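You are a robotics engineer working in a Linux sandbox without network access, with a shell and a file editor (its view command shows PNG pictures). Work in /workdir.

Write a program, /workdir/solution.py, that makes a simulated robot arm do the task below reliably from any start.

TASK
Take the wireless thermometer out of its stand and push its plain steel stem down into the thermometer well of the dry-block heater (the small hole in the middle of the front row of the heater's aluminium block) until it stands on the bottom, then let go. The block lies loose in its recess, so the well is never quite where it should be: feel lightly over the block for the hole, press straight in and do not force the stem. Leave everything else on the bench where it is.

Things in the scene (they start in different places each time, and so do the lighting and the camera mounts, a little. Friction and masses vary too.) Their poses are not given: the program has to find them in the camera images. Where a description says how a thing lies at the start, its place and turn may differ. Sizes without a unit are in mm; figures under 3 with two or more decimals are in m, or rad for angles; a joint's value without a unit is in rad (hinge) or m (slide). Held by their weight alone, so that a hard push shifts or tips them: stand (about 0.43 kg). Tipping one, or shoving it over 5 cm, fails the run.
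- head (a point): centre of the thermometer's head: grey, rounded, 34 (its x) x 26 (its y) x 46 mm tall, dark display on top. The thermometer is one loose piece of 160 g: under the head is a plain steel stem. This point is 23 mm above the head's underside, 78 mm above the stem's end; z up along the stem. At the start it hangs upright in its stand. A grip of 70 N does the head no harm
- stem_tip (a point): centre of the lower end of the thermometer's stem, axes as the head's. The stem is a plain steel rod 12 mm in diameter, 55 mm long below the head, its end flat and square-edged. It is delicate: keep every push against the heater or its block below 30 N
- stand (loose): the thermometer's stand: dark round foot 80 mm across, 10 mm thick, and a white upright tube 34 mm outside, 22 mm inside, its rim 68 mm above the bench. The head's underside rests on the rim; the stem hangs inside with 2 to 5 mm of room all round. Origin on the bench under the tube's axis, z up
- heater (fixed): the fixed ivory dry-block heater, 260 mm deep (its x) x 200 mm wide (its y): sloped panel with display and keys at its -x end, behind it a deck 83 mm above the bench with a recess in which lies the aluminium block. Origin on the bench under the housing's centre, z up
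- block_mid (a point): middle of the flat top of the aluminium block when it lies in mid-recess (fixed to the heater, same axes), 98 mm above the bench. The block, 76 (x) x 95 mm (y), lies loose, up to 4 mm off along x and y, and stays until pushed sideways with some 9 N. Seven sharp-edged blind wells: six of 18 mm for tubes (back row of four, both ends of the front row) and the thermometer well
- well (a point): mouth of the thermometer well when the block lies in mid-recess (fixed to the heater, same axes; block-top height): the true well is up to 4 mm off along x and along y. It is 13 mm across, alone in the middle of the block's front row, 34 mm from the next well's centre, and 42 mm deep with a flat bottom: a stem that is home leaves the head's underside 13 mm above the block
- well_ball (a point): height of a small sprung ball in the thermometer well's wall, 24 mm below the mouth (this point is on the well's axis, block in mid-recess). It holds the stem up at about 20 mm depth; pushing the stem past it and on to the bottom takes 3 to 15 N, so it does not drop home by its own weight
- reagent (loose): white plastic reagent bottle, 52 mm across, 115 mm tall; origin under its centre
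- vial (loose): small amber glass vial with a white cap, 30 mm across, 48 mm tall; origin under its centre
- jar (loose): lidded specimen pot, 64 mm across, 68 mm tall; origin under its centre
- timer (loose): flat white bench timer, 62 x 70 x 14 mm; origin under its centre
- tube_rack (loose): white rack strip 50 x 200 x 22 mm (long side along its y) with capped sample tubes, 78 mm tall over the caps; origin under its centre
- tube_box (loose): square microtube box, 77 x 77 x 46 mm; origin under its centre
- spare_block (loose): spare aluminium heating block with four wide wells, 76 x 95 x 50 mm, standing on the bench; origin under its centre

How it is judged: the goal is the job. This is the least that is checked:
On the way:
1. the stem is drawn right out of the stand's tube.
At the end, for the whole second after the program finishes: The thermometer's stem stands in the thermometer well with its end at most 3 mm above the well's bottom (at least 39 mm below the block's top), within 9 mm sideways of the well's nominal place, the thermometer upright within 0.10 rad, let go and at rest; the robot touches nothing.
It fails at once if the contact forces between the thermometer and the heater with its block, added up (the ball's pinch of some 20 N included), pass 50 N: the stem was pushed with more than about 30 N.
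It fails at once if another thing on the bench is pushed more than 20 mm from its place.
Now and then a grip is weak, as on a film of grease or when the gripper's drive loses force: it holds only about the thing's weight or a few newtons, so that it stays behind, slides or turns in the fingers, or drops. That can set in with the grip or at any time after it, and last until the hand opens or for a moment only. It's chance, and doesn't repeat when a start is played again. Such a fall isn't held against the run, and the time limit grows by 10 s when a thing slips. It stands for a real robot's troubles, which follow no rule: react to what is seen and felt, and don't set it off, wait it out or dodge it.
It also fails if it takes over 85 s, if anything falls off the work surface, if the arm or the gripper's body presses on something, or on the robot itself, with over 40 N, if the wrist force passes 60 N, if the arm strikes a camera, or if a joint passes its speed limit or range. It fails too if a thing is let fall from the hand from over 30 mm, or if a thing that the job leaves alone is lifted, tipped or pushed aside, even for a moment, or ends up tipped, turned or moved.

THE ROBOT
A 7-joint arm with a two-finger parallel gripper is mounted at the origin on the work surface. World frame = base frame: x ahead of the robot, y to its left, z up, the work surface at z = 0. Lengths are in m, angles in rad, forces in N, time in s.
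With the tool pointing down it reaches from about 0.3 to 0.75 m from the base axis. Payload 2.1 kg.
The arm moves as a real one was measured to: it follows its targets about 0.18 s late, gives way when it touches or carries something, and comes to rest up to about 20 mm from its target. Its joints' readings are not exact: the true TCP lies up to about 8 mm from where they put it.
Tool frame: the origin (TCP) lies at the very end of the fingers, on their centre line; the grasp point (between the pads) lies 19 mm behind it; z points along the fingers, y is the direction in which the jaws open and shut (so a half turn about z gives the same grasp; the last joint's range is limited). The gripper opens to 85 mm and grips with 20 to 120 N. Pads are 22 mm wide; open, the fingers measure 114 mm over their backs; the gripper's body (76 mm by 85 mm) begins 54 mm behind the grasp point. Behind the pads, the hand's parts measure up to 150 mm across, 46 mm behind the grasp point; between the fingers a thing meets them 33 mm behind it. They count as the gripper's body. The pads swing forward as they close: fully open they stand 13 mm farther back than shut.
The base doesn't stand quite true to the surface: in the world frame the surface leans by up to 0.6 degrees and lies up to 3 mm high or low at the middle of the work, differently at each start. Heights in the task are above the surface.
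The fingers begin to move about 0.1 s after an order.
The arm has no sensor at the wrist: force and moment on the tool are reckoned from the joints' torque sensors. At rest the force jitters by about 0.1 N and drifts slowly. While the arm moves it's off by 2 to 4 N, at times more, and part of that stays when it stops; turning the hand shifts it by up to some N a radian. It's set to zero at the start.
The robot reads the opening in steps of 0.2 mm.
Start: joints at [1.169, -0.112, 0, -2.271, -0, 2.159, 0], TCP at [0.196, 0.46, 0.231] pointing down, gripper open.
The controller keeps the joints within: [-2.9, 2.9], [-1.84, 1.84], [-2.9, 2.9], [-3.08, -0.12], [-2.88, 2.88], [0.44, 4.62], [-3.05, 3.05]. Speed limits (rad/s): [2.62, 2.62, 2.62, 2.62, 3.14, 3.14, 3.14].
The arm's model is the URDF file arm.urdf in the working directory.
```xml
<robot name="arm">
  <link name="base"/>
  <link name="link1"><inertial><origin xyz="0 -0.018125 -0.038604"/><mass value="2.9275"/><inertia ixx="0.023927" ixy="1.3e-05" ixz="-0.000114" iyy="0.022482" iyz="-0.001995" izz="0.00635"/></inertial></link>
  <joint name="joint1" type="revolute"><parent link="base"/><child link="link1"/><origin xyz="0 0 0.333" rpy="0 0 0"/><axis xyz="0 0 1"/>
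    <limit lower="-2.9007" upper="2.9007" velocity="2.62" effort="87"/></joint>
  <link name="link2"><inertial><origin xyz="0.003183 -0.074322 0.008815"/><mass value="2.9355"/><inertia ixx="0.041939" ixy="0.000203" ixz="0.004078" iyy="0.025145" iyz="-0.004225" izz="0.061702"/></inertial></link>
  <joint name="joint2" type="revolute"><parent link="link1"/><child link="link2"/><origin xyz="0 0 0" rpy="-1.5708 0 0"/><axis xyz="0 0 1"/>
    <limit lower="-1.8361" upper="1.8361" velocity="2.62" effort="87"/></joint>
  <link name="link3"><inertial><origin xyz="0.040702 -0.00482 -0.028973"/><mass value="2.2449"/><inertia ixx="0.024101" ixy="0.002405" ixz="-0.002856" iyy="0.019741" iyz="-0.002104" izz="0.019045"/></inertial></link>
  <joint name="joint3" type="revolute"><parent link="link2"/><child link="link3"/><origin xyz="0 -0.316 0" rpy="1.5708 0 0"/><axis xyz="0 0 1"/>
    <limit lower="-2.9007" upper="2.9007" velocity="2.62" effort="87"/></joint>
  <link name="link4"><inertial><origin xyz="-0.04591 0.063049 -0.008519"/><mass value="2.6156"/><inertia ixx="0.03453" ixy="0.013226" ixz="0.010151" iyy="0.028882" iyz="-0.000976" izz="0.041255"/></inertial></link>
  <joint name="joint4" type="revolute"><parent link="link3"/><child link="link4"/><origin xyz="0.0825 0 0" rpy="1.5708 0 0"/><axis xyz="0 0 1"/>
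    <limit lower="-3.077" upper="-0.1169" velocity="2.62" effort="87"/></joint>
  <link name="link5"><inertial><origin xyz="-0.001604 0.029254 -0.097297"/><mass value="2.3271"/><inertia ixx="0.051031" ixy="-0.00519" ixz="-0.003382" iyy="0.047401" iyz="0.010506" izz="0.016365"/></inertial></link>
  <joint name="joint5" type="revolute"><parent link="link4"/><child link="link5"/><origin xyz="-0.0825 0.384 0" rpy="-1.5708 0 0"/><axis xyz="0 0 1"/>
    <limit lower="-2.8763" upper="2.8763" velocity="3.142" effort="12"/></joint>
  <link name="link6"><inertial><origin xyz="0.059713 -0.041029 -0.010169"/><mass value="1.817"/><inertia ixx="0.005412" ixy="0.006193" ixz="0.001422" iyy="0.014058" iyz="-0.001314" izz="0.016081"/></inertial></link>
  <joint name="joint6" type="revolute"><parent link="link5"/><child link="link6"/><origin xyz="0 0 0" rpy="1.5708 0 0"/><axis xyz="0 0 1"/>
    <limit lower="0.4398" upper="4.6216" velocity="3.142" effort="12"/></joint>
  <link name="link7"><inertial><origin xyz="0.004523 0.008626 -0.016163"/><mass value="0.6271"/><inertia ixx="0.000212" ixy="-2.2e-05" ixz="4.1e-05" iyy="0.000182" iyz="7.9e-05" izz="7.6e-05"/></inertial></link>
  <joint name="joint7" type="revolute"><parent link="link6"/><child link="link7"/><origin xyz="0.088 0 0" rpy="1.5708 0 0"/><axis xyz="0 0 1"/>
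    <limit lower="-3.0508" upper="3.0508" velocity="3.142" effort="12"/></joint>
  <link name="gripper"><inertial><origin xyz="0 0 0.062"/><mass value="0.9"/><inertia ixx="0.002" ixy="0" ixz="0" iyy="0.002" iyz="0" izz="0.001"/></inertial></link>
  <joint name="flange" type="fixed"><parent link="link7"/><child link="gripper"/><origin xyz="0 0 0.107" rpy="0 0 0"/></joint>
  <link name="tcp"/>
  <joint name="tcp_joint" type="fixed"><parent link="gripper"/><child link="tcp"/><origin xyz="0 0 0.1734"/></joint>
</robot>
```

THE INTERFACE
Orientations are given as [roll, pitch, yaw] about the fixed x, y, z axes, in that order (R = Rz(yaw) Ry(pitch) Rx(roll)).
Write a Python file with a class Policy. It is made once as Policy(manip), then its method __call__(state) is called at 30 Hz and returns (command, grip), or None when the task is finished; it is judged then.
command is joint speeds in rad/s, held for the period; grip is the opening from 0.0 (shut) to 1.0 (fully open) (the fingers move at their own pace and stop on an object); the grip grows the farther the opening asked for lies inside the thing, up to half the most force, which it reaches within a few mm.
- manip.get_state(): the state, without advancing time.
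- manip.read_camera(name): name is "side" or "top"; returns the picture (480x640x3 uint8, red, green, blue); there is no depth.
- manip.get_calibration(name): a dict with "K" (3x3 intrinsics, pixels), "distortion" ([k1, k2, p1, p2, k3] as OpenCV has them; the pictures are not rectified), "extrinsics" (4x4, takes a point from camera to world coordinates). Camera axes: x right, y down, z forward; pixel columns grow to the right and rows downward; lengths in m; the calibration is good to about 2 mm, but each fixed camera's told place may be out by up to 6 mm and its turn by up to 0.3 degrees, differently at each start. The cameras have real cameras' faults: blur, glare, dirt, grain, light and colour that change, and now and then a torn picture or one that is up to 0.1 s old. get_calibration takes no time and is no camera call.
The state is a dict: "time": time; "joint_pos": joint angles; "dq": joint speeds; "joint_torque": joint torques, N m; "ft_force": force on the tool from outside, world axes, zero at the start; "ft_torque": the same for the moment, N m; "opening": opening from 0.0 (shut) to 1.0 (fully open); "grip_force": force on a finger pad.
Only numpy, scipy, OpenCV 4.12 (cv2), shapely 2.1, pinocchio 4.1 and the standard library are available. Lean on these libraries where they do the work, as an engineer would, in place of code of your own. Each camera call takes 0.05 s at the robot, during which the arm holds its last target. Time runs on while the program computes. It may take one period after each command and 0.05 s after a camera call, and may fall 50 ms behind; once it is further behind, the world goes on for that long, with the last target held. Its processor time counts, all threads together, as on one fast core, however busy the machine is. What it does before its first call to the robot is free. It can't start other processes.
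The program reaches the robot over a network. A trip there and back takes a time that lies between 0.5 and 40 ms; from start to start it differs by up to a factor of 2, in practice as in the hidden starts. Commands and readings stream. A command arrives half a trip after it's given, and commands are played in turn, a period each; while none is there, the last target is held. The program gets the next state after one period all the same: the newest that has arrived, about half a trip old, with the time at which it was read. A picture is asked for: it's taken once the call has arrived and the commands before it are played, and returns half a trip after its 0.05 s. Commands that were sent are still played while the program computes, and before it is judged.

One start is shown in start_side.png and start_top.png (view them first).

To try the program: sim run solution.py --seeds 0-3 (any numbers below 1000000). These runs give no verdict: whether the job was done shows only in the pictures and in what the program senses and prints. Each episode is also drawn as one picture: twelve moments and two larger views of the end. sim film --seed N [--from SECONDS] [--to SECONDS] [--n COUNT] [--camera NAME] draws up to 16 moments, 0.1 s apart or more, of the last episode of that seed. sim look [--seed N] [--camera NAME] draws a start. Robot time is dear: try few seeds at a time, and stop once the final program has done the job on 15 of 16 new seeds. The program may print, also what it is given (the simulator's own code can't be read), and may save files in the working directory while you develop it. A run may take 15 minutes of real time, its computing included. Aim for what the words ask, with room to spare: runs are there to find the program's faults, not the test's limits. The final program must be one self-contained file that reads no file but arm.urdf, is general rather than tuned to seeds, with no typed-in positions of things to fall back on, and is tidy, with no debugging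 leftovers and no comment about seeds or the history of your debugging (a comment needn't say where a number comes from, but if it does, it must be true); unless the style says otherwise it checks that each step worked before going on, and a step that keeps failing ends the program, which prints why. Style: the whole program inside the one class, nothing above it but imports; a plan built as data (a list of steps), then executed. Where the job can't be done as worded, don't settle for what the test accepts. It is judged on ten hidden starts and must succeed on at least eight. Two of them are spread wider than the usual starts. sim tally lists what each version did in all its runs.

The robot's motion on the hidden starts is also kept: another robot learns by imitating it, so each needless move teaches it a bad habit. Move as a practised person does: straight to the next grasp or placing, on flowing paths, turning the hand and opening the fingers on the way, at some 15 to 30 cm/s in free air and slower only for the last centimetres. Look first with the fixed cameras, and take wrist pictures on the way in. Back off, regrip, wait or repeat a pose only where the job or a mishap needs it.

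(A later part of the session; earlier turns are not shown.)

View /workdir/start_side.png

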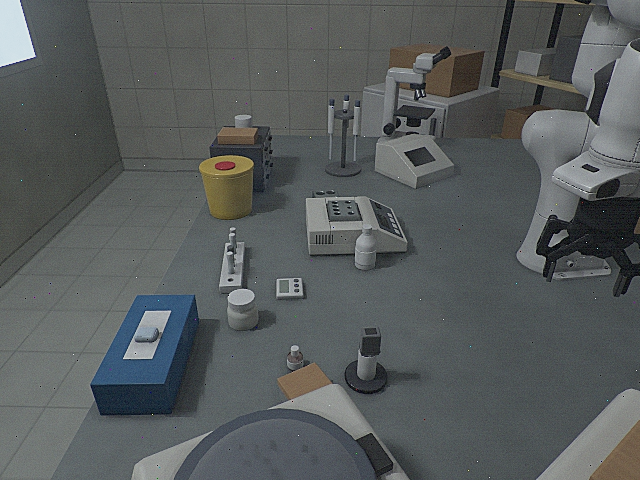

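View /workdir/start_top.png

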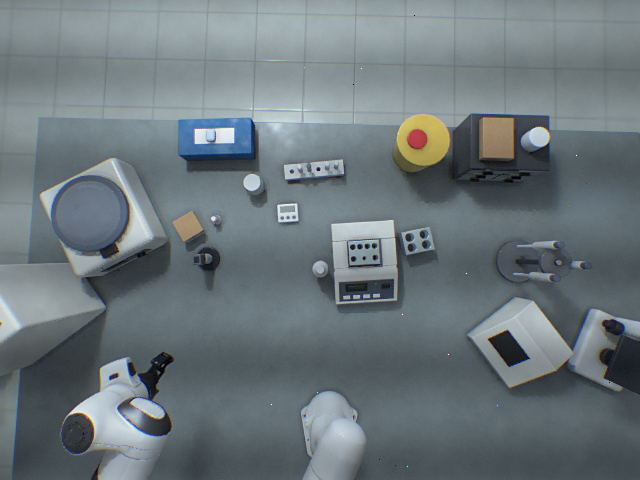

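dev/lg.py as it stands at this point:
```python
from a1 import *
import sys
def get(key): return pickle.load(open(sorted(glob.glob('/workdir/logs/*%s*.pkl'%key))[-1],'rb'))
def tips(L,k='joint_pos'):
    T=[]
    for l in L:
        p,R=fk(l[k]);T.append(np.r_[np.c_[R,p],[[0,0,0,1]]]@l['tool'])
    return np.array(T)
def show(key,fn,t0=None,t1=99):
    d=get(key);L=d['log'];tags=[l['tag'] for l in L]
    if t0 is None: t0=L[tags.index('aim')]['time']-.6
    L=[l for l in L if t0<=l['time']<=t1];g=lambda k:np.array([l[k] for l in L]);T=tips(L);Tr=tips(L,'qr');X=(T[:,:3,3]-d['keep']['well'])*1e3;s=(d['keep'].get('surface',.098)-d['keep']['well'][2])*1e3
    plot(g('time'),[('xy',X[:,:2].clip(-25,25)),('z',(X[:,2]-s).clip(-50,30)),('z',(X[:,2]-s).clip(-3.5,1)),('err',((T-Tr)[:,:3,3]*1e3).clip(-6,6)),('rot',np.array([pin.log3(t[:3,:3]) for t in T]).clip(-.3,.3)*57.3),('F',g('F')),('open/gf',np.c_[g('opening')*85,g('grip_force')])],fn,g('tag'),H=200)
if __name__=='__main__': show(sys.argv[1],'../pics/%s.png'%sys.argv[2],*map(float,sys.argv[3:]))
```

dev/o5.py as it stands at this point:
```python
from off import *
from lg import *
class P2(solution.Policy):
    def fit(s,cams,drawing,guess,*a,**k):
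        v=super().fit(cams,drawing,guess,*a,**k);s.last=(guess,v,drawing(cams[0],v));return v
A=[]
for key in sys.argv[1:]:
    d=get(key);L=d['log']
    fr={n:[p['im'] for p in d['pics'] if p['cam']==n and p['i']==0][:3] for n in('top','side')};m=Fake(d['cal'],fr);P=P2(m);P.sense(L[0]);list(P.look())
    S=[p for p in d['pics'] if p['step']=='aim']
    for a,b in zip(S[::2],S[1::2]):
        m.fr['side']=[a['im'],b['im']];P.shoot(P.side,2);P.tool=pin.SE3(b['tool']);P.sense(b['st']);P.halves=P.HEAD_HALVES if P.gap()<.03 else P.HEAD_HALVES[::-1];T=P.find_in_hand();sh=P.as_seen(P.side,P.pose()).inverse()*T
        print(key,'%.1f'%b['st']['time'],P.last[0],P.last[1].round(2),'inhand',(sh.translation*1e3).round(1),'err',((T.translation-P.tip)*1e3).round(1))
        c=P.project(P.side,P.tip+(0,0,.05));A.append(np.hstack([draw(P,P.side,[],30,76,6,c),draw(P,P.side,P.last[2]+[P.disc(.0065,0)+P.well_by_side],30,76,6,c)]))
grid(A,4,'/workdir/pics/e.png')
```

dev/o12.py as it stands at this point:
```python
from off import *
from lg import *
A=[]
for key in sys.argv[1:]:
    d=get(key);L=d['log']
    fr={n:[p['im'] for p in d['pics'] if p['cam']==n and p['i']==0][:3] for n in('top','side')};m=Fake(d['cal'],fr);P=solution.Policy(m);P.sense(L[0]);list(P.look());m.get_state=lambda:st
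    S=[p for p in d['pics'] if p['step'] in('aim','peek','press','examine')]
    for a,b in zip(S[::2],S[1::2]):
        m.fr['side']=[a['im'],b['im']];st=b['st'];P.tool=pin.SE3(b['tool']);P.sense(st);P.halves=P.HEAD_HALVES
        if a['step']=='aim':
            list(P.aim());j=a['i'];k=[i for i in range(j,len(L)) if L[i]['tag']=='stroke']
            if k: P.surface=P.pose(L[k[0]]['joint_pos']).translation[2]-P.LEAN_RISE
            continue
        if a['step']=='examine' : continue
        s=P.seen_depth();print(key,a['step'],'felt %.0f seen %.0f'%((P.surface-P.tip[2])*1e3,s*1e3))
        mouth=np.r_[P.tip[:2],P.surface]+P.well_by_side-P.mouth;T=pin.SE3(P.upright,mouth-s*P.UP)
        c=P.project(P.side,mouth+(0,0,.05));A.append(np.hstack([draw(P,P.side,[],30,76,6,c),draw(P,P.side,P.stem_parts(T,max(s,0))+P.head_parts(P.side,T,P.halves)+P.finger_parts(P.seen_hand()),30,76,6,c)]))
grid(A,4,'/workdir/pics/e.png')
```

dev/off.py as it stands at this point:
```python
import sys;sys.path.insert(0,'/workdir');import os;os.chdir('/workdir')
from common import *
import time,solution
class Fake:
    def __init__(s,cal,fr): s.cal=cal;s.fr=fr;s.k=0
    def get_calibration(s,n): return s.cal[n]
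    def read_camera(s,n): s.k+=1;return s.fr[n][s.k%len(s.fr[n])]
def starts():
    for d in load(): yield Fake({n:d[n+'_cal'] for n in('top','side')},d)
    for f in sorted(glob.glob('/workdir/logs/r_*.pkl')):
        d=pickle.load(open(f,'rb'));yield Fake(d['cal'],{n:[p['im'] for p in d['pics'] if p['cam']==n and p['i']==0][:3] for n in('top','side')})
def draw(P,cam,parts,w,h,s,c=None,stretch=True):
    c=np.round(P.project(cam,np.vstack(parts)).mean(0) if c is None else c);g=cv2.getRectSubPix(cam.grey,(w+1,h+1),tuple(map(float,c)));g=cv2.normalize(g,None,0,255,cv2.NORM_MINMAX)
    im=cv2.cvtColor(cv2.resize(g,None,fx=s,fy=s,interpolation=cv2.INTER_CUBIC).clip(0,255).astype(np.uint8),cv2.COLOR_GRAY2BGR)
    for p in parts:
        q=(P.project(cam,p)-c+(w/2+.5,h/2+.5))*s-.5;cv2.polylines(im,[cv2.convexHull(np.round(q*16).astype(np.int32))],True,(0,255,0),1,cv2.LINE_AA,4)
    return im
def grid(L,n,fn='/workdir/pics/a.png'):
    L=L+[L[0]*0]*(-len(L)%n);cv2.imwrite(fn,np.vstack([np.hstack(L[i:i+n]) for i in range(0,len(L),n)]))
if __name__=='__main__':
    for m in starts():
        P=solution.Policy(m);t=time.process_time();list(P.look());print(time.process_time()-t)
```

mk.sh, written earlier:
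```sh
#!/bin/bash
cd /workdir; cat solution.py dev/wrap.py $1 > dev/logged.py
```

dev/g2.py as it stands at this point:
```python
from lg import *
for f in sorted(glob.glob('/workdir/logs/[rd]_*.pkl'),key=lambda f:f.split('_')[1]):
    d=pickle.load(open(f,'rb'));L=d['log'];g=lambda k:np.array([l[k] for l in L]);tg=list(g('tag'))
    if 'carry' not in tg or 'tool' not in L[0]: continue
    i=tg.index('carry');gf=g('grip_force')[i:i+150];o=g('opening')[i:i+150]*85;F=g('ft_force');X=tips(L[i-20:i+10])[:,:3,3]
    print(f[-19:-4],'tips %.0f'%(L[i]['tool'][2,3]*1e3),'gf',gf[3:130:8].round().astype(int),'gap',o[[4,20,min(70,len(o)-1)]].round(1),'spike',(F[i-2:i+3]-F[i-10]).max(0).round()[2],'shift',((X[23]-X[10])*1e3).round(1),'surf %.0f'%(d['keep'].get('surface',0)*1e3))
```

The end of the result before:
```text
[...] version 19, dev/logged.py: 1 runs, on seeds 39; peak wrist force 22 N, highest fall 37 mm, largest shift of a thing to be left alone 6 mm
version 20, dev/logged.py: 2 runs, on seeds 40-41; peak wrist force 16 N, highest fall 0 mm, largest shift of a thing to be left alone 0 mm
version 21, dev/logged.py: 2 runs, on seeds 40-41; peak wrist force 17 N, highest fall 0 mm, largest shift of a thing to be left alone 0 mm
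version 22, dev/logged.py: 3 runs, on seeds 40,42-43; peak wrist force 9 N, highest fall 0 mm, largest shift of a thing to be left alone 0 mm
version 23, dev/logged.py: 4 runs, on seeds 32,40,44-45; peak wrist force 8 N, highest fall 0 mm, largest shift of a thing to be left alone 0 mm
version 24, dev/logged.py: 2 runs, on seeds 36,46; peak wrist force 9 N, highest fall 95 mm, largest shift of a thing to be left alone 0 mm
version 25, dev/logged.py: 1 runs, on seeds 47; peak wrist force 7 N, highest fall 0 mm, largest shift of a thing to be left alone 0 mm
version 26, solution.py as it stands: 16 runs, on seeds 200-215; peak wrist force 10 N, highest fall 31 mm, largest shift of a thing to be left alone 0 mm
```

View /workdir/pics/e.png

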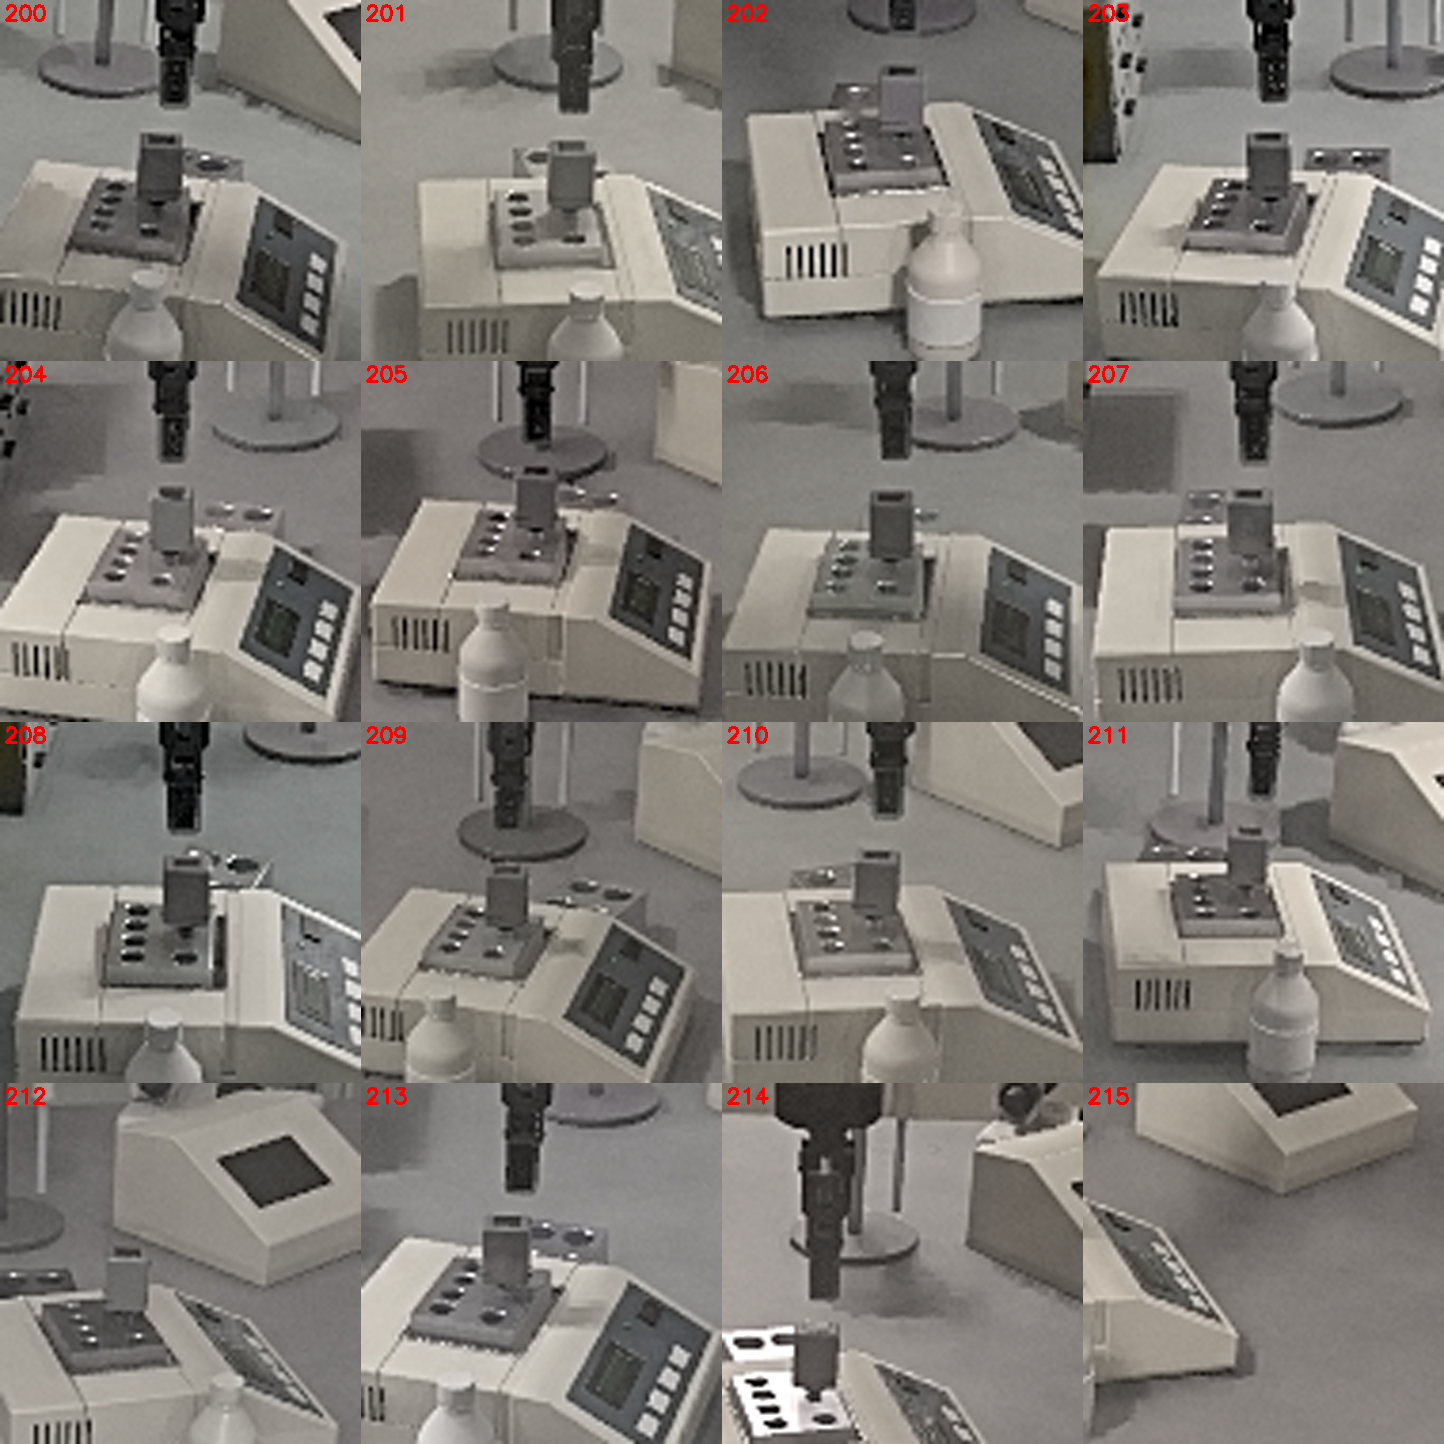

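```bash
cd /workdir; ls pics/film_*_21[2-5].png; sim film --seed 212 --from 7.5 --to 14 --n 16; dev/mk.sh; sim run dev/logged.py --seeds 212,213
```

```text
pics/film_113_212.png
pics/film_113_213.png
pics/film_113_214.png
pics/film_113_215.png
picture: /workdir/pics/part_5_212.png
seed 212: ran (50.88 s, 6.84 s of it while the program computed)
  peaks (forces smoothed over 0.04 s; joint_speed as a share of its limit): {'wrist_N': 8.08, 'joint_speed': 0.39}
  printed:
    11.4 s, press: push ended at an odd depth
    11.9 s, examine: thermometer slid up in the fingers
    13.7 s, grip: no hold on the thermometer
    14.6 s, search: thermometer out of sight
    39.7 s, inspect: thermometer out of sight
    44.2 s, search_bench: thermometer out of sight
    47.5 s, search_bench: thermometer out of sight
    Giving up: thermometer out of sight.
    log /workdir/logs/r_1799226032_25639.pkl
seed 213: ran (15.32 s, 0.88 s of it while the program computed)
  peaks (forces smoothed over 0.04 s; joint_speed as a share of its limit): {'wrist_N': 8.57, 'joint_speed': 0.25}
  printed:
    The thermometer stands in its well.
    log /workdir/logs/r_1799226032_25640.pkl
seed 212 drawn, picture: /workdir/pics/film_115_212.png
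seed 213 drawn, picture: /workdir/pics/film_115_213.png
2 run
```

```bash
cd /workdir/dev; export OMP_NUM_THREADS=1; python3 lg.py 1799226032_25639 a 6 14; python3 o5.py 1799226032_25639; cp ../pics/e.png ../pics/b.png; python3 o12.py 1799226032_25639; cat > o16.py <<'EOF'
from off import *
from lg import *
A=[]
for key in sys.argv[1:]:
    d=get(key);L=d['log'];fr={n:[p['im'] for p in d['pics'] if p['cam']==n and p['i']==0][:3] for n in('top','side')};m=Fake(d['cal'],fr);P=solution.Policy(m);P.sense(L[0]);list(P.look())
    yaw=np.arctan2(P.block.rotation[1,0],P.block.rotation[0,0]);mid=P.well_by_side-(P.well-P.block.translation)
    print('offs',P.side.offset,P.top.offset,'well',P.well,P.well_by_side,'yaw',np.degrees(yaw))
    c=P.project(P.side,mid);A+=[draw(P,P.side,[],70,44,7,c),draw(P,P.side,P.block_parts(mid[:2],yaw)[1:],70,44,7,c),draw(P,P.top,P.block_parts(P.block.translation[:2],yaw)[2:],70,44,7)]
grid(A,3,'/workdir/pics/c.png')
EOF
python3 o16.py 1799226032_25639 1799226032_25640
```

View /workdir/pics/a.png

View /workdir/pics/b.png

View /workdir/pics/c.png

View /workdir/pics/e.png

```text
1799226032_25639 7.8 [ 0.     0.     5.    12.    -0.384] [ 0.72 -0.86  5.95 11.17 -0.38] inhand [ 12.2   5.8 -22.5] err [ 13.1  14.7 -19.5]
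1799226032_25639 32.5 [ 0.      0.     -1.     -1.      0.0698] [-0.41 -0.42 -0.69 -1.23  0.07] inhand [-8.4 -1.3  3.3] err [-9.1  4.4  3.8]
1799226032_25639 press felt 30 seen -6
offs [-0.0005  0.0054  0.0009] [ 0.0004 -0.0024  0.0009] well [ 0.4414 -0.1715  0.0968] [ 0.4428 -0.158   0.098 ] yaw 9.54655504964732
offs [-0.001  -0.0086 -0.0015] [ 0.0004  0.004  -0.0015] well [0.5894 0.0012 0.0992] [ 0.5882 -0.0096  0.098 ] yaw -15.984608679208161
```

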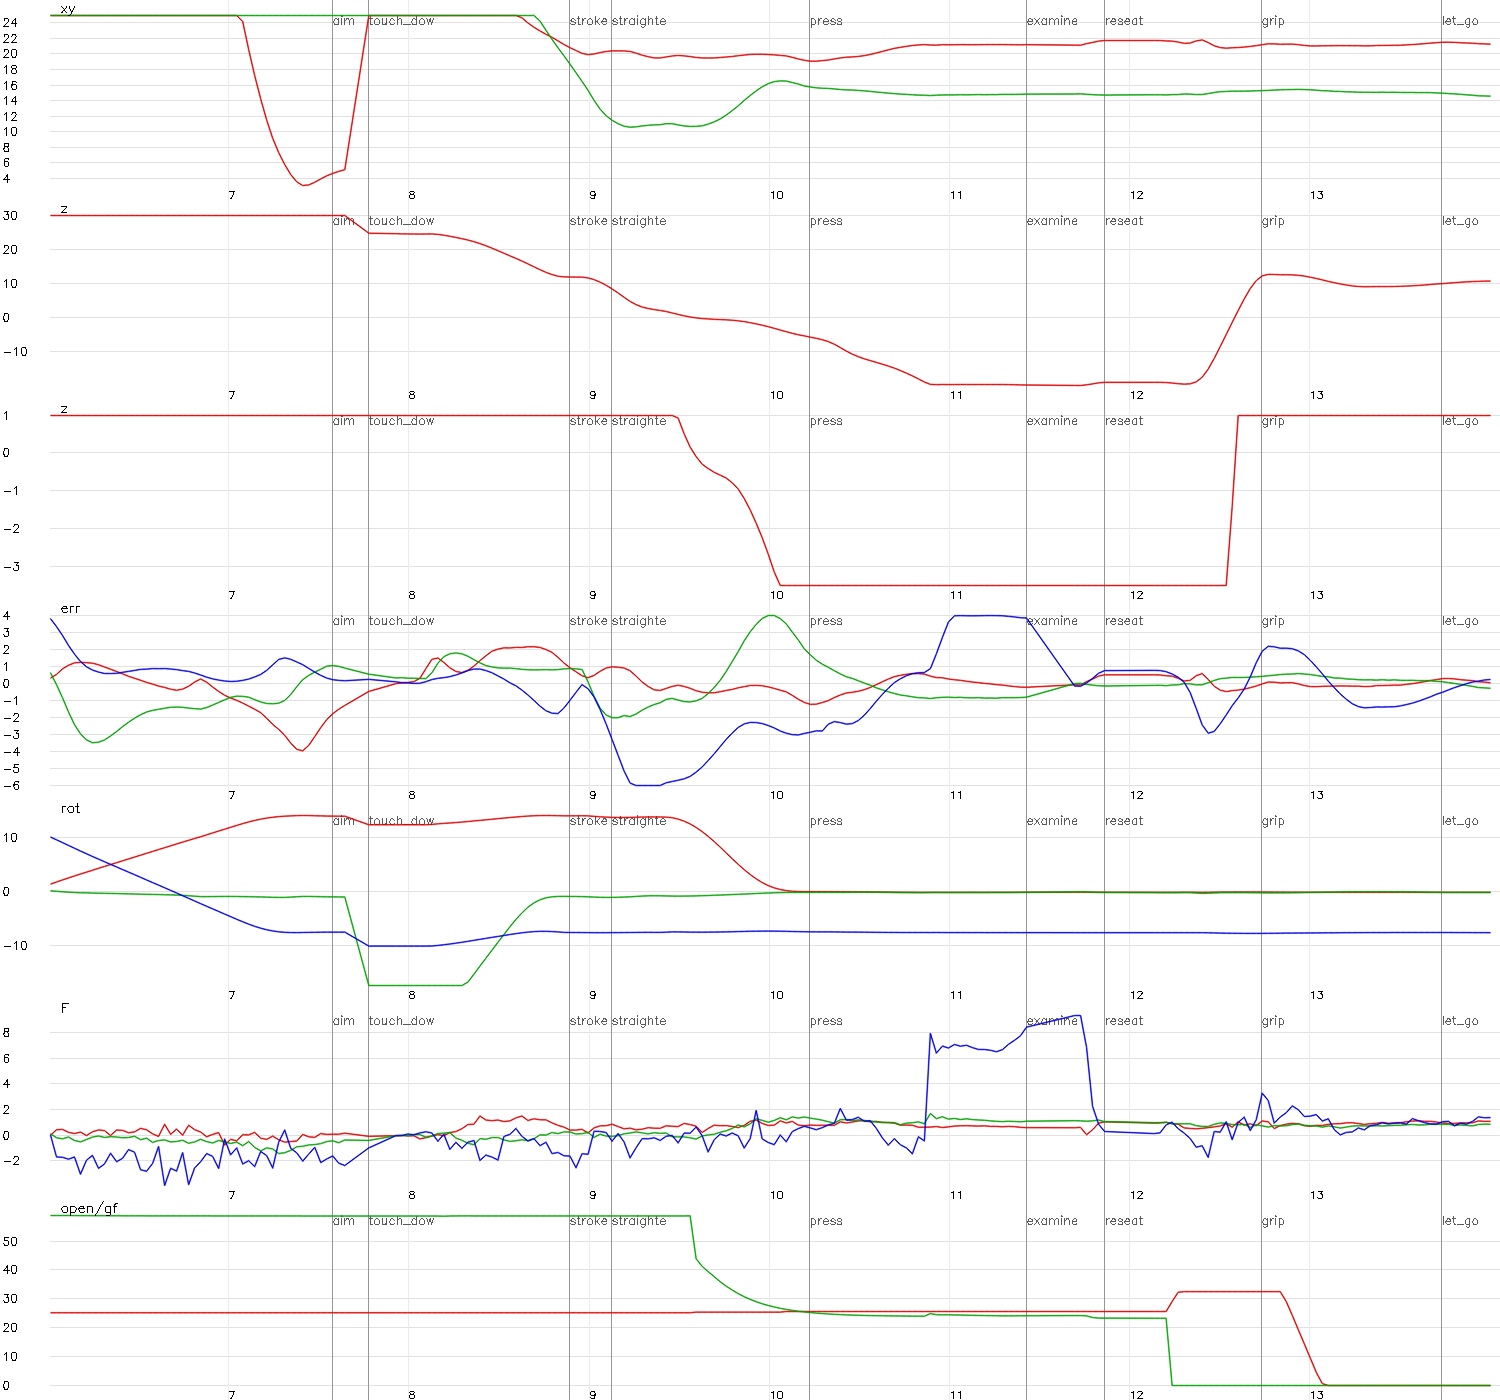

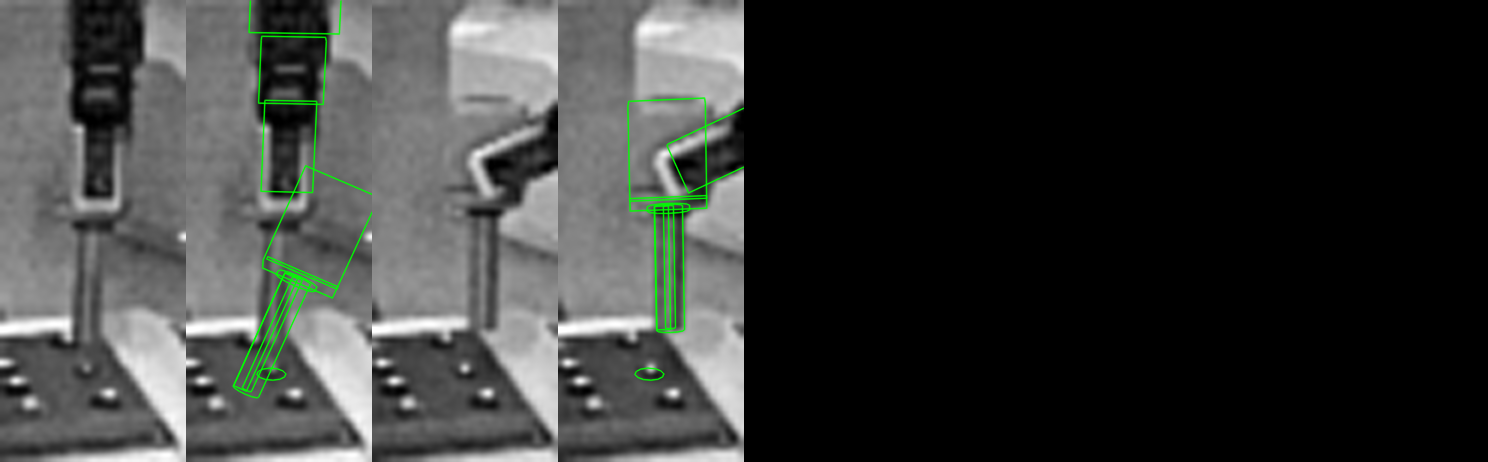

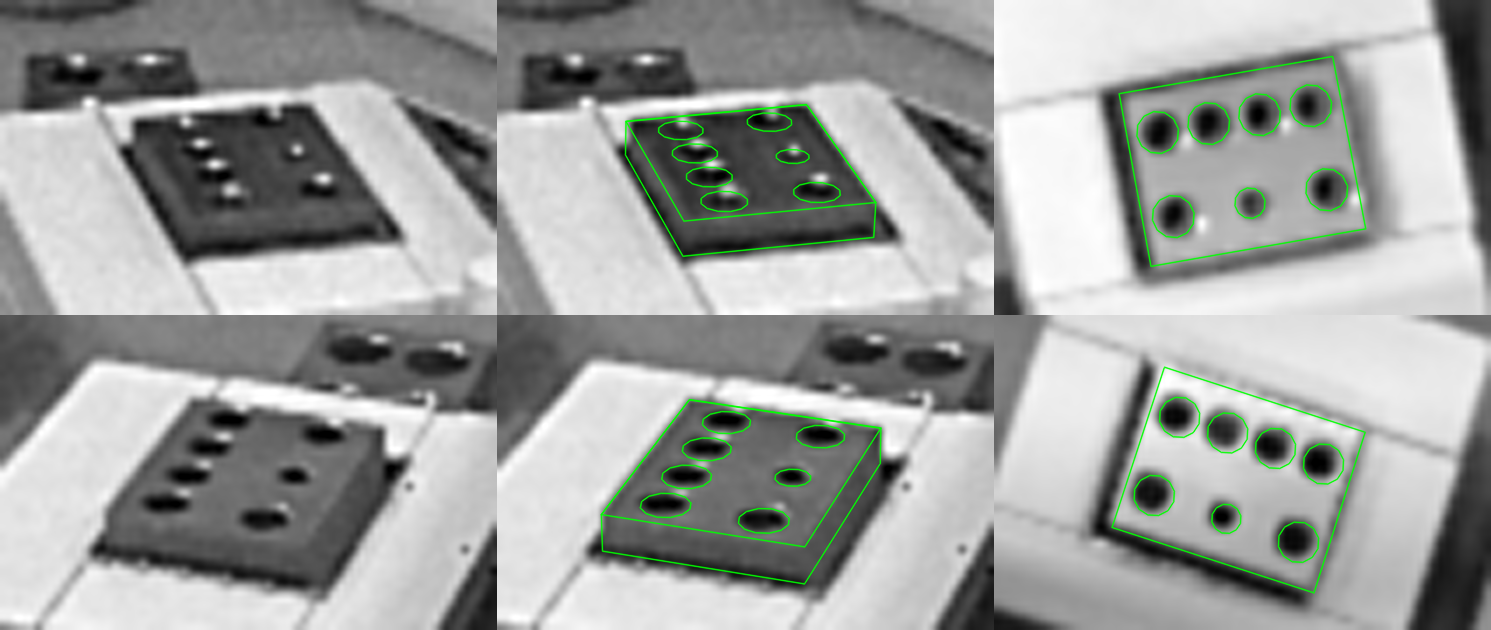

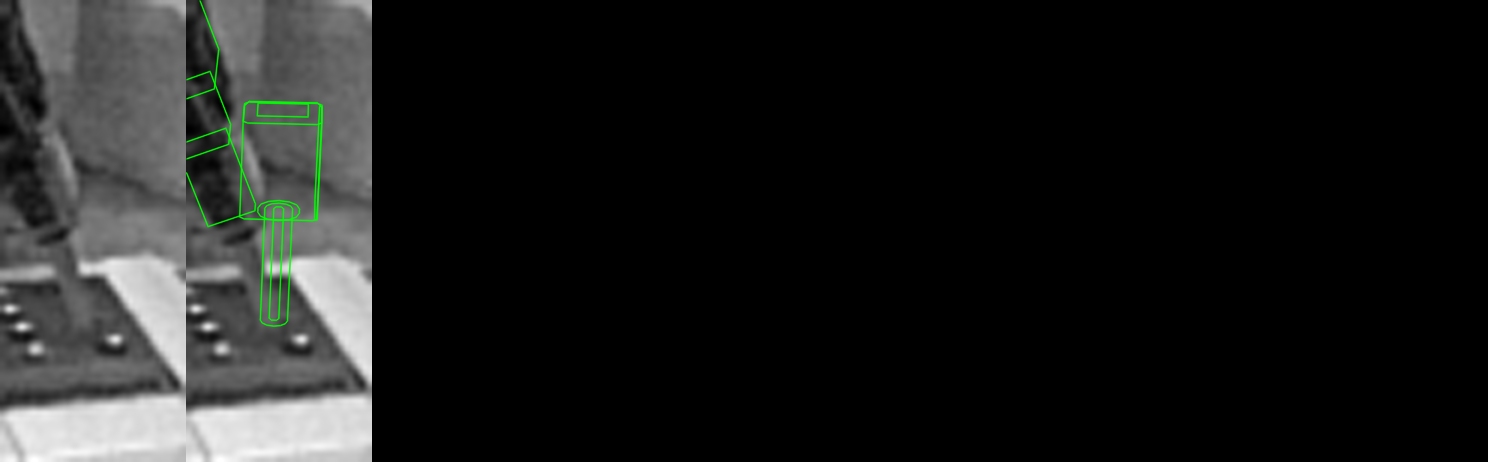

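```bash
cd /workdir/dev; cp ../solution.py v26_solution.py; cat > o17.py <<'EOF'
from off import *
from lg import *
import copy
def cases(steps):
    out=[]
    for f in sorted(glob.glob('/workdir/logs/[rd]_*.pkl'),key=lambda f:f.split('_')[1]):
        d=pickle.load(open(f,'rb'))
        if 'cal' not in d or 'tool' not in d['pics'][0] or '22138' in f: continue
        L=d['log'];S=[p for p in d['pics'] if p['step'] in steps and p['cam']=='side']
        if len(S)<2: continue
        fr={n:[p['im'] for p in d['pics'] if p['cam']==n and p['i']==0][:3] for n in('top','side')};m=Fake(d['cal'],fr);P=solution.Policy(m);P.sense(L[0]);list(P.look())
        for a,b in zip(S[::2],S[1::2]):
            m.fr=dict(m.fr,side=[a['im'],b['im']]);P.shoot(P.side,2);P.tool=pin.SE3(b['tool']);P.sense(b['st'])
            g=[l['opening']*.085 for l in L[:b['i']] if l['grip_force']>15];P.halves=P.HEAD_HALVES if not g or g[-1]<.028 else P.HEAD_HALVES[::-1]
            Q={k:v for k,v in vars(P).items() if k not in('manip','plans','program','templates','model','data','top')};Q['side']=copy.copy(P.side);del Q['side'].maps
            out.append((f[-19:-4],a['step'],b['st']['time'],copy.deepcopy(Q)))
    return out
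if __name__=='__main__': pickle.dump(cases(('aim','inspect','search','peek','press','examine')),open('/workdir/data/cases.pkl','wb'))
EOF
cat > o18.py <<'EOF'
from off import *
import pinocchio as pin
C=pickle.load(open('/workdir/data/cases.pkl','rb'));P=solution.Policy(next(starts()))
def each(*steps):
    for n,s,t,Q in C:
        if s in steps: vars(P).update(Q);yield '%s %s %.0f'%(n,s,t)
def eliken(cam,E,toned,reach):
    outlines=[(P.project(cam,p),t) for p,t in toned]
    u,v,w,h=cv2.boundingRect(np.float32(np.vstack([o for o,_ in outlines])));u,v,w,h=u-3,v-3,w+7,h+7
    drawn=np.full((h,w),255,np.uint8)
    for o,t in outlines: cv2.fillConvexPoly(drawn,cv2.convexHull(np.int32(16*(o-(u,v)))),t,cv2.LINE_AA,4)
    drawn=P.edges(np.float32(drawn))[:2];size,mid=(w+2*reach,h+2*reach),(u+(w-1)/2,v+(h-1)/2)
    return sum(cv2.matchTemplate(cv2.getRectSubPix(s,size,mid),p,cv2.TM_CCORR) for s,p in zip(E,drawn))/np.linalg.norm(drawn)
if __name__=='__main__':
  for name in each('aim'):
    cam=P.side;hand=P.seen_hand();stem=hand*P.tool;head=stem.act(P.HEAD_MIDDLE*P.UP);fingers=P.finger_parts(hand)
    E=(P.edges(cam.grey)-.5*P.edges(cam.behind))*(P.outline(cam,fingers,1)==0);R=[];G=[]
    for tilt in[0,-4,4,-9,9,-15,15,-22,22,-30,30]:
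        Rr=pin.exp3(np.radians(tilt)*stem.rotation[:,1]);T=pin.SE3(Rr,head-Rr@head)*stem;H=P.held_parts(T)
        M=eliken(cam,E,list(zip(H,(110,110,110,15,110,40))),12)[3:,6:19];_,s,_,c=cv2.minMaxLoc(M);R.append((round(s,1),tilt,c[0]-6,c[1]-9))
        if tilt==0: nom=M[6:13,3:10].max()
        g=P.spot(cam,H,range(-6,7),range(-9,13),fingers);G.append((g.gain*(1-.3*abs(np.radians(tilt))),tilt,*g.shift.tolist()))
    print(name,'edge best',max(R),'upright',R[0],'nominal %.1f'%nom,'| gain',max(G)[1:])
EOF
export OMP_NUM_THREADS=1; python3 o17.py; python3 o18.py
```

```text
1799218343_7012 aim 8 edge best (4.4, 4, 0, 0) upright (4.2, 0, 0, 1) nominal 4.2 | gain (0, 0, 1)
1799218343_7011 aim 9 edge best (4.8, -4, 0, 1) upright (4.5, 0, 0, 1) nominal 4.5 | gain (0, 1, 2)
1799218343_7009 aim 8 edge best (5.4, 4, -2, 1) upright (4.8, 0, -2, 1) nominal 4.8 | gain (0, -3, 2)
799218839_10362 aim 7 edge best (4.7, 4, -1, 1) upright (4.3, 0, -1, 1) nominal 4.3 | gain (0, -1, 1)
799218839_10358 aim 8 edge best (3.6, 0, -5, -1) upright (3.6, 0, -5, -1) nominal 3.1 | gain (0, -2, -1)
799218839_10361 aim 8 edge best (6.4, 0, -1, -2) upright (6.4, 0, -1, -2) nominal 6.4 | gain (0, -2, -2)
799218839_10357 aim 7 edge best (5.4, 0, -2, 0) upright (5.4, 0, -2, 0) nominal 5.4 | gain (0, -2, 0)
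799219711_15212 aim 8 edge best (3.6, -15, 0, -1) upright (3.5, 0, -5, -1) nominal 3.2 | gain (0, -2, -1)
799219711_15212 aim 12 edge best (5.1, 9, 0, -3) upright (5.1, 0, 1, -3) nominal 5.1 | gain (0, 1, -3)
799219711_15212 aim 17 edge best (5.2, -4, 1, -2) upright (4.9, 0, 1, -2) nominal 4.9 | gain (0, 1, -3)
799219711_15213 aim 8 edge best (7.0, 0, -1, -2) upright (7.0, 0, -1, -2) nominal 7.0 | gain (0, -2, -1)
799219711_15216 aim 7 edge best (6.5, 4, -2, -2) upright (6.4, 0, -2, -2) nominal 6.4 | gain (0, -2, -2)
799219711_15214 aim 8 edge best (5.9, 4, -2, 1) upright (5.9, 0, -2, 1) nominal 5.9 | gain (0, -3, 1)
799219842_19861 aim 8 edge best (8.0, 0, -2, -2) upright (8.0, 0, -2, -2) nominal 8.0 | gain (0, -2, -2)
799219842_19864 aim 7 edge best (5.1, 4, -1, 0) upright (5.0, 0, 0, 0) nominal 5.0 | gain (0, -1, 0)
799219842_19864 aim 13 edge best (5.0, 9, -3, 2) upright (4.4, 0, -3, 2) nominal 4.4 | gain (4, -4, 2)
799219842_19867 aim 8 edge best (6.0, 4, 0, 0) upright (5.7, 0, 0, 0) nominal 5.7 | gain (0, 0, 1)
799219842_19867 aim 12 edge best (6.1, 4, 1, -9) upright (5.8, 0, 1, -9) nominal 0.1 | gain (0, 1, -9)
799219842_19867 aim 17 edge best (4.2, 9, -2, 1) upright (4.2, 0, -2, 1) nominal 4.2 | gain (0, -2, 2)
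799219842_19865 aim 8 edge best (5.2, 4, 0, 3) upright (4.5, 0, 0, 3) nominal 4.5 | gain (0, 1, 3)
799219925_22674 aim 7 edge best (5.5, 0, 0, 0) upright (5.5, 0, 0, 0) nominal 5.5 | gain (0, -1, 0)
1799221012_3343 aim 7 edge best (9.3, 0, -1, 1) upright (9.3, 0, -1, 1) nominal 9.3 | gain (0, -1, 1)
1799221013_3342 aim 7 edge best (5.3, -9, -1, 0) upright (4.5, 0, -1, 1) nominal 4.5 | gain (0, -1, 1)
1799221013_3344 aim 7 edge best (4.0, 4, 0, 0) upright (4.0, 0, 0, 0) nominal 4.0 | gain (0, 0, 0)
1799221013_3340 aim 7 edge best (7.9, 0, 0, 0) upright (7.9, 0, 0, 0) nominal 7.9 | gain (0, 0, 0)
1799221065_5678 aim 6 edge best (8.0, 0, -2, -2) upright (8.0, 0, -2, -2) nominal 8.0 | gain (0, -2, -2)
1799221065_5675 aim 7 edge best (8.9, 0, -1, 1) upright (8.9, 0, -1, 1) nominal 8.9 | gain (0, -2, 1)
799221230_14544 aim 7 edge best (8.6, 0, 0, -1) upright (8.6, 0, 0, -1) nominal 8.6 | gain (0, 0, -2)
799221231_14541 aim 8 edge best (4.6, -4, 2, 1) upright (4.5, 0, 2, 2) nominal 4.5 | gain (0, 1, 2)
799221231_14545 aim 7 edge best (5.1, 4, -1, 0) upright (4.4, 0, -1, 1) nominal 4.4 | gain (0, -1, 1)
799221231_14540 aim 8 edge best (4.1, 4, 0, -1) upright (3.5, 0, -1, -1) nominal 3.5 | gain (0, 1, -1)
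799221452_19886 aim 11 edge best (6.7, 4, 1, -1) upright (6.5, 0, 2, -1) nominal 6.5 | gain (0, 2, 0)
799221531_20890 aim 6 edge best (7.2, 4, 0, 1) upright (6.7, 0, 0, 1) nominal 6.7 | gain (0, 0, 1)
799221625_22239 aim 7 edge best (7.2, -4, 0, 0) upright (6.3, 0, -1, 1) nominal 6.3 | gain (0, -1, 0)
799221969_26035 aim 12 edge best (8.2, 0, 0, -1) upright (8.2, 0, 0, -1) nominal 8.2 | gain (0, 0, -1)
799222053_27407 aim 12 edge best (5.8, 4, 0, -1) upright (5.5, 0, 0, -1) nominal 5.5 | gain (0, 0, -1)
_1799222230_581 aim 7 edge best (5.4, 0, -1, 1) upright (5.4, 0, -1, 1) nominal 5.4 | gain (0, -1, 0)
_1799222230_581 aim 13 edge best (5.1, -4, 0, -1) upright (5.0, 0, -1, -1) nominal 5.0 | gain (0, -1, -1)
1799222291_1927 aim 7 edge best (2.4, 0, 0, 10) upright (2.4, 0, 0, 10) nominal 1.1 | gain (0, 6, 12)
1799223051_6446 aim 50 edge best (6.4, -4, -4, 0) upright (6.2, 0, -4, 0) nominal 4.3 | gain (0, -4, 1)
1799223234_8544 aim 7 edge best (6.1, 0, 0, 0) upright (6.1, 0, 0, 0) nominal 6.1 | gain (-4, 1, 0)
1799223234_8544 aim 9 edge best (5.3, 0, -1, 7) upright (5.3, 0, -1, 7) nominal 2.2 | gain (0, -1, 6)
1799223234_8544 aim 14 edge best (5.5, 0, -1, 1) upright (5.5, 0, -1, 1) nominal 5.5 | gain (0, 1, 0)
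799223826_12715 aim 8 edge best (1.8, 22, 6, 11) upright (1.6, 0, 6, 11) nominal 0.4 | gain (30, -3, -9)
799223826_12715 aim 47 edge best (5.7, 4, -2, 0) upright (5.4, 0, -1, 0) nominal 5.4 | gain (0, -3, -1)
799224067_14942 aim 7 edge best (6.1, 0, -1, 0) upright (6.1, 0, -1, 0) nominal 6.1 | gain (0, -1, 1)
799224138_16124 aim 7 edge best (1.6, 15, 4, 12) upright (1.2, 0, 5, 12) nominal 0.9 | gain (30, 3, -8)
799224400_20616 aim 7 edge best (7.3, -4, 0, -1) upright (7.1, 0, -1, -2) nominal 7.1 | gain (0, -1, -1)
799224400_20616 aim 14 edge best (6.0, -4, -1, -1) upright (5.7, 0, -1, -1) nominal 5.7 | gain (0, -2, -1)
799224508_22754 aim 7 edge best (7.5, 0, 0, -1) upright (7.5, 0, 0, -1) nominal 7.5 | gain (0, 1, -1)
799224508_22754 aim 14 edge best (7.2, 4, 0, -1) upright (7.2, 0, 0, -1) nominal 7.2 | gain (0, 0, -1)
799224508_22752 aim 6 edge best (4.9, -4, -2, -2) upright (4.3, 0, -2, -2) nominal 4.3 | gain (0, -2, -2)
799224509_22756 aim 7 edge best (4.3, 0, -2, -1) upright (4.3, 0, -2, -1) nominal 4.3 | gain (0, -2, 0)
799224509_22756 aim 15 edge best (3.7, -4, -4, 0) upright (3.5, 0, -3, 0) nominal 3.5 | gain (0, -3, 0)
799225106_28714 aim 6 edge best (5.6, -9, -1, 0) upright (4.2, 0, 0, 0) nominal 4.2 | gain (0, -1, 1)
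799225106_28716 aim 7 edge best (6.6, 0, 1, -1) upright (6.6, 0, 1, -1) nominal 6.6 | gain (0, 1, -1)
799225106_28712 aim 7 edge best (4.9, -4, -2, -2) upright (4.3, 0, -2, -2) nominal 4.3 | gain (0, -2, -2)
799225106_28713 aim 7 edge best (6.4, 0, 1, 0) upright (6.4, 0, 1, 0) nominal 6.4 | gain (0, 0, 0)
_1799225165_977 aim 24 edge best (4.7, -4, 1, 3) upright (4.5, 0, 0, 1) nominal 4.5 | gain (0, -1, 0)
1799225231_2667 aim 7 edge best (2.7, 0, -2, 9) upright (2.7, 0, -2, 9) nominal 1.5 | gain (0, -5, 12)
1799225231_2667 aim 28 edge best (6.5, 22, -1, -1) upright (1.9, 0, 4, -4) nominal 1.4 | gain (22, -1, -1)
1799225301_4071 aim 7 edge best (5.6, 0, 0, 3) upright (5.6, 0, 0, 3) nominal 5.6 | gain (0, 0, 3)
799226032_25639 aim 8 edge best (4.5, 0, -1, 0) upright (4.5, 0, -1, 0) nominal 4.5 | gain (-22, 5, 12)
799226032_25639 aim 32 edge best (4.9, 0, 0, -2) upright (4.9, 0, 0, -2) nominal 4.9 | gain (4, -1, -1)
799226032_25640 aim 7 edge best (6.6, -4, -3, -1) upright (6.1, 0, -4, -1) nominal 5.9 | gain (0, -4, -1)
```

```bash
cd /workdir/dev; cat > o19.py <<'EOF'
from o18 import *
for name in each('inspect','search','peek','press','examine'):
    cam=P.side
    if 'search' in name and np.linalg.norm(P.tip[:2]-P.well[:2])>.06: continue
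    fingers=P.finger_parts(P.seen_hand());mouth=P.well_by_side
    def drawing(depth,aside=0.):
        T=pin.SE3(P.upright,mouth-depth*P.UP+aside*P.across);return P.stem_parts(T,max(depth,0))+P.head_parts(cam,T,P.halves)
    px=P.patch(cam,[np.vstack(drawing(0.)+drawing(.042))],3)
    mis,dep=min((P.unexplained(cam,drawing(d,a)+fingers,px).var(),d) for d in np.arange(-2,16)*.003 for a in(-.003,0,.003))
    E=(P.edges(cam.grey)-.5*P.edges(cam.behind))*(P.outline(cam,fingers,1)==0)
    S=[(eliken(cam,E,list(zip(drawing(d),(110,110,15,110,110,200,15))),1)[1].max(),d) for d in np.arange(-2,16)*.003]
    print(name,'tip %.0f'%((P.well[2]-P.tip[2])*1e3),'ratio %.2f depth %.0f'%(mis/P.unexplained(cam,fingers,px).var(),dep*1e3),'| edge %.1f depth %.0f'%(max(S)[0],max(S)[1]*1e3))
EOF
OMP_NUM_THREADS=1 python3 o19.py
```

```text
799219711_15212 inspect 24 tip -26 ratio 0.26 depth 42 | edge 3.7 depth 42
799219711_15213 inspect 14 tip -29 ratio 0.26 depth 42 | edge 6.8 depth 42
799219711_15216 inspect 14 tip -31 ratio 0.22 depth 42 | edge 5.6 depth 45
799219711_15214 inspect 14 tip -26 ratio 0.22 depth 42 | edge 4.6 depth 42
799219842_19861 examine 14 tip 45 ratio 0.55 depth 27 | edge 3.2 depth 39
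799219842_19861 inspect 16 tip -30 ratio 0.25 depth 42 | edge 7.3 depth 39
799219842_19864 examine 11 tip 1 ratio 0.38 depth 9 | edge 3.3 depth 9
799219842_19864 inspect 20 tip -34 ratio 0.26 depth 42 | edge 4.6 depth 42
799219842_19867 examine 15 tip 7 ratio 0.25 depth 9 | edge 3.6 depth 9
799219842_19867 inspect 24 tip -38 ratio 0.24 depth 42 | edge 4.1 depth 39
799219842_19865 inspect 15 tip -36 ratio 0.27 depth 42 | edge 4.3 depth 42
799219925_22674 inspect 14 tip -33 ratio 0.34 depth 42 | edge 3.6 depth 42
1799221012_3343 inspect 14 tip -35 ratio 0.27 depth 42 | edge 5.9 depth 42
1799221013_3342 examine 15 tip 40 ratio 0.56 depth 36 | edge 2.2 depth 33
1799221013_3342 inspect 17 tip -35 ratio 0.39 depth 39 | edge 4.5 depth 36
1799221013_3344 inspect 14 tip -33 ratio 0.23 depth 42 | edge 4.3 depth 39
1799221013_3340 inspect 14 tip -35 ratio 0.11 depth 39 | edge 5.9 depth 39
1799221065_5678 inspect 13 tip -36 ratio 0.15 depth 39 | edge 6.4 depth 42
1799221065_5675 inspect 14 tip -33 ratio 0.21 depth 42 | edge 6.3 depth 42
799221230_14544 inspect 14 tip -34 ratio 0.26 depth 42 | edge 7.3 depth 39
799221231_14541 inspect 15 tip -31 ratio 0.28 depth 42 | edge 2.9 depth 42
799221231_14545 inspect 14 tip -34 ratio 0.23 depth 42 | edge 4.4 depth 39
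799221231_14540 inspect 15 tip -32 ratio 0.28 depth 42 | edge 4.1 depth 39
799221452_19886 inspect 18 tip -36 ratio 0.24 depth 42 | edge 7.0 depth 39
799221531_20890 examine 15 tip 60 ratio 0.68 depth 30 | edge 1.0 depth 33
799221531_20890 inspect 16 tip -16 ratio 0.27 depth 42 | edge 5.2 depth 45
799221625_22239 inspect 12 tip -57 ratio 0.21 depth 18 | edge 6.4 depth 18
799221625_22239 inspect 18 tip -36 ratio 0.23 depth 42 | edge 5.6 depth 42
799221722_23566 search 37 tip -59 ratio 5.42 depth 30 | edge -0.2 depth 45
799221969_26035 inspect 18 tip -37 ratio 0.26 depth 39 | edge 6.0 depth 39
799222053_27407 inspect 20 tip -34 ratio 0.35 depth 42 | edge 4.5 depth 39
799222114_28737 search 7 tip -34 ratio 0.80 depth -6 | edge 0.8 depth 39
799222201_31573 search 7 tip -35 ratio 2.35 depth -6 | edge 0.6 depth 39
_1799222230_581 inspect 20 tip -28 ratio 0.19 depth 42 | edge 5.3 depth 39
1799222291_1927 search 8 tip -11 ratio 0.94 depth -6 | edge 1.2 depth 27
1799223051_6446 inspect 57 tip -40 ratio 0.29 depth 42 | edge 5.8 depth 39
1799223234_8544 examine 19 tip 15 ratio 0.38 depth 15 | edge 3.9 depth 9
1799223234_8544 inspect 21 tip -61 ratio 0.31 depth 21 | edge 5.1 depth 21
1799223234_8544 inspect 27 tip -36 ratio 0.33 depth 42 | edge 3.9 depth 42
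799223748_10639 search 7 tip -34 ratio 0.79 depth -6 | edge 0.7 depth 9
799223826_12715 inspect 14 tip -44 ratio 0.91 depth -3 | edge -0.2 depth 0
799223826_12715 inspect 54 tip -29 ratio 0.37 depth 42 | edge 4.2 depth 45
799224067_14942 inspect 14 tip -35 ratio 0.23 depth 42 | edge 4.4 depth 42
799224138_16124 search 9 tip -34 ratio 1.53 depth 6 | edge -0.1 depth 9
799224400_20616 press 12 tip 23 ratio 0.59 depth 0 | edge 2.8 depth 0
799224400_20616 examine 12 tip 22 ratio 0.56 depth 0 | edge 2.8 depth 0
799224400_20616 inspect 21 tip -39 ratio 0.19 depth 42 | edge 6.6 depth 39
799224508_22754 peek 12 tip 22 ratio 0.37 depth 0 | edge 2.5 depth 0
799224508_22754 press 12 tip 22 ratio 0.38 depth 0 | edge 2.8 depth 0
799224508_22754 examine 12 tip 21 ratio 0.37 depth 0 | edge 2.7 depth 0
799224508_22754 inspect 22 tip -32 ratio 0.25 depth 42 | edge 6.0 depth 42
799224508_22752 peek 10 tip 22 ratio 0.68 depth 24 | edge 2.6 depth 0
799224508_22752 press 11 tip 23 ratio 0.72 depth 18 | edge 2.7 depth 0
799224508_22752 examine 12 tip 22 ratio 0.68 depth 18 | edge 2.4 depth 0
799224508_22752 inspect 13 tip -54 ratio 0.34 depth 3 | edge 4.1 depth 3
799224508_22752 search 28 tip -110 ratio 0.25 depth 3 | edge 7.1 depth 3
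799224508_22752 search 41 tip -110 ratio 0.26 depth 3 | edge 7.0 depth 3
799224508_22752 search 55 tip -110 ratio 0.25 depth 3 | edge 7.2 depth 3
799224509_22756 peek 12 tip 21 ratio 0.45 depth 3 | edge 3.0 depth 0
799224509_22756 press 12 tip 22 ratio 0.49 depth 3 | edge 2.9 depth 9
799224509_22756 examine 13 tip 21 ratio 0.46 depth 3 | edge 3.2 depth 0
799224509_22756 inspect 22 tip -35 ratio 0.29 depth 42 | edge 4.0 depth 39
799225106_28714 peek 10 tip 21 ratio 0.44 depth 18 | edge 4.4 depth 18
799225106_28714 inspect 13 tip -34 ratio 0.25 depth 42 | edge 5.8 depth 42
799225106_28716 peek 10 tip 21 ratio 0.51 depth 18 | edge 4.6 depth 18
799225106_28716 inspect 13 tip -34 ratio 0.28 depth 42 | edge 6.0 depth 42
799225106_28712 peek 11 tip 20 ratio 0.49 depth 18 | edge 3.0 depth -3
799225106_28712 inspect 14 tip -34 ratio 0.29 depth 42 | edge 4.5 depth 42
799225106_28713 peek 10 tip 17 ratio 0.52 depth 18 | edge 5.2 depth 18
799225106_28713 inspect 14 tip -37 ratio 0.35 depth 42 | edge 4.3 depth 42
_1799225165_977 inspect 31 tip -37 ratio 0.37 depth 42 | edge 3.7 depth 42
1799225231_2667 search 8 tip 2 ratio 0.64 depth 21 | edge 3.1 depth 0
1799225231_2667 inspect 36 tip -37 ratio 0.31 depth 42 | edge 5.0 depth 39
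1799225301_4071 press 11 tip 19 ratio 0.39 depth 18 | edge 2.5 depth 18
1799225301_4071 inspect 14 tip -35 ratio 0.31 depth 42 | edge 4.2 depth 42
799226032_25639 press 12 tip 25 ratio 0.76 depth -6 | edge 2.2 depth -6
799226032_25639 examine 12 tip 24 ratio 0.77 depth -6 | edge 2.4 depth -6
799226032_25639 search 15 tip -6 ratio 1.42 depth 24 | edge 1.0 depth 33
799226032_25639 inspect 40 tip -29 ratio 0.65 depth 42 | edge 5.1 depth 42
799226032_25640 inspect 14 tip -34 ratio 0.24 depth 42 | edge 6.8 depth 39
```

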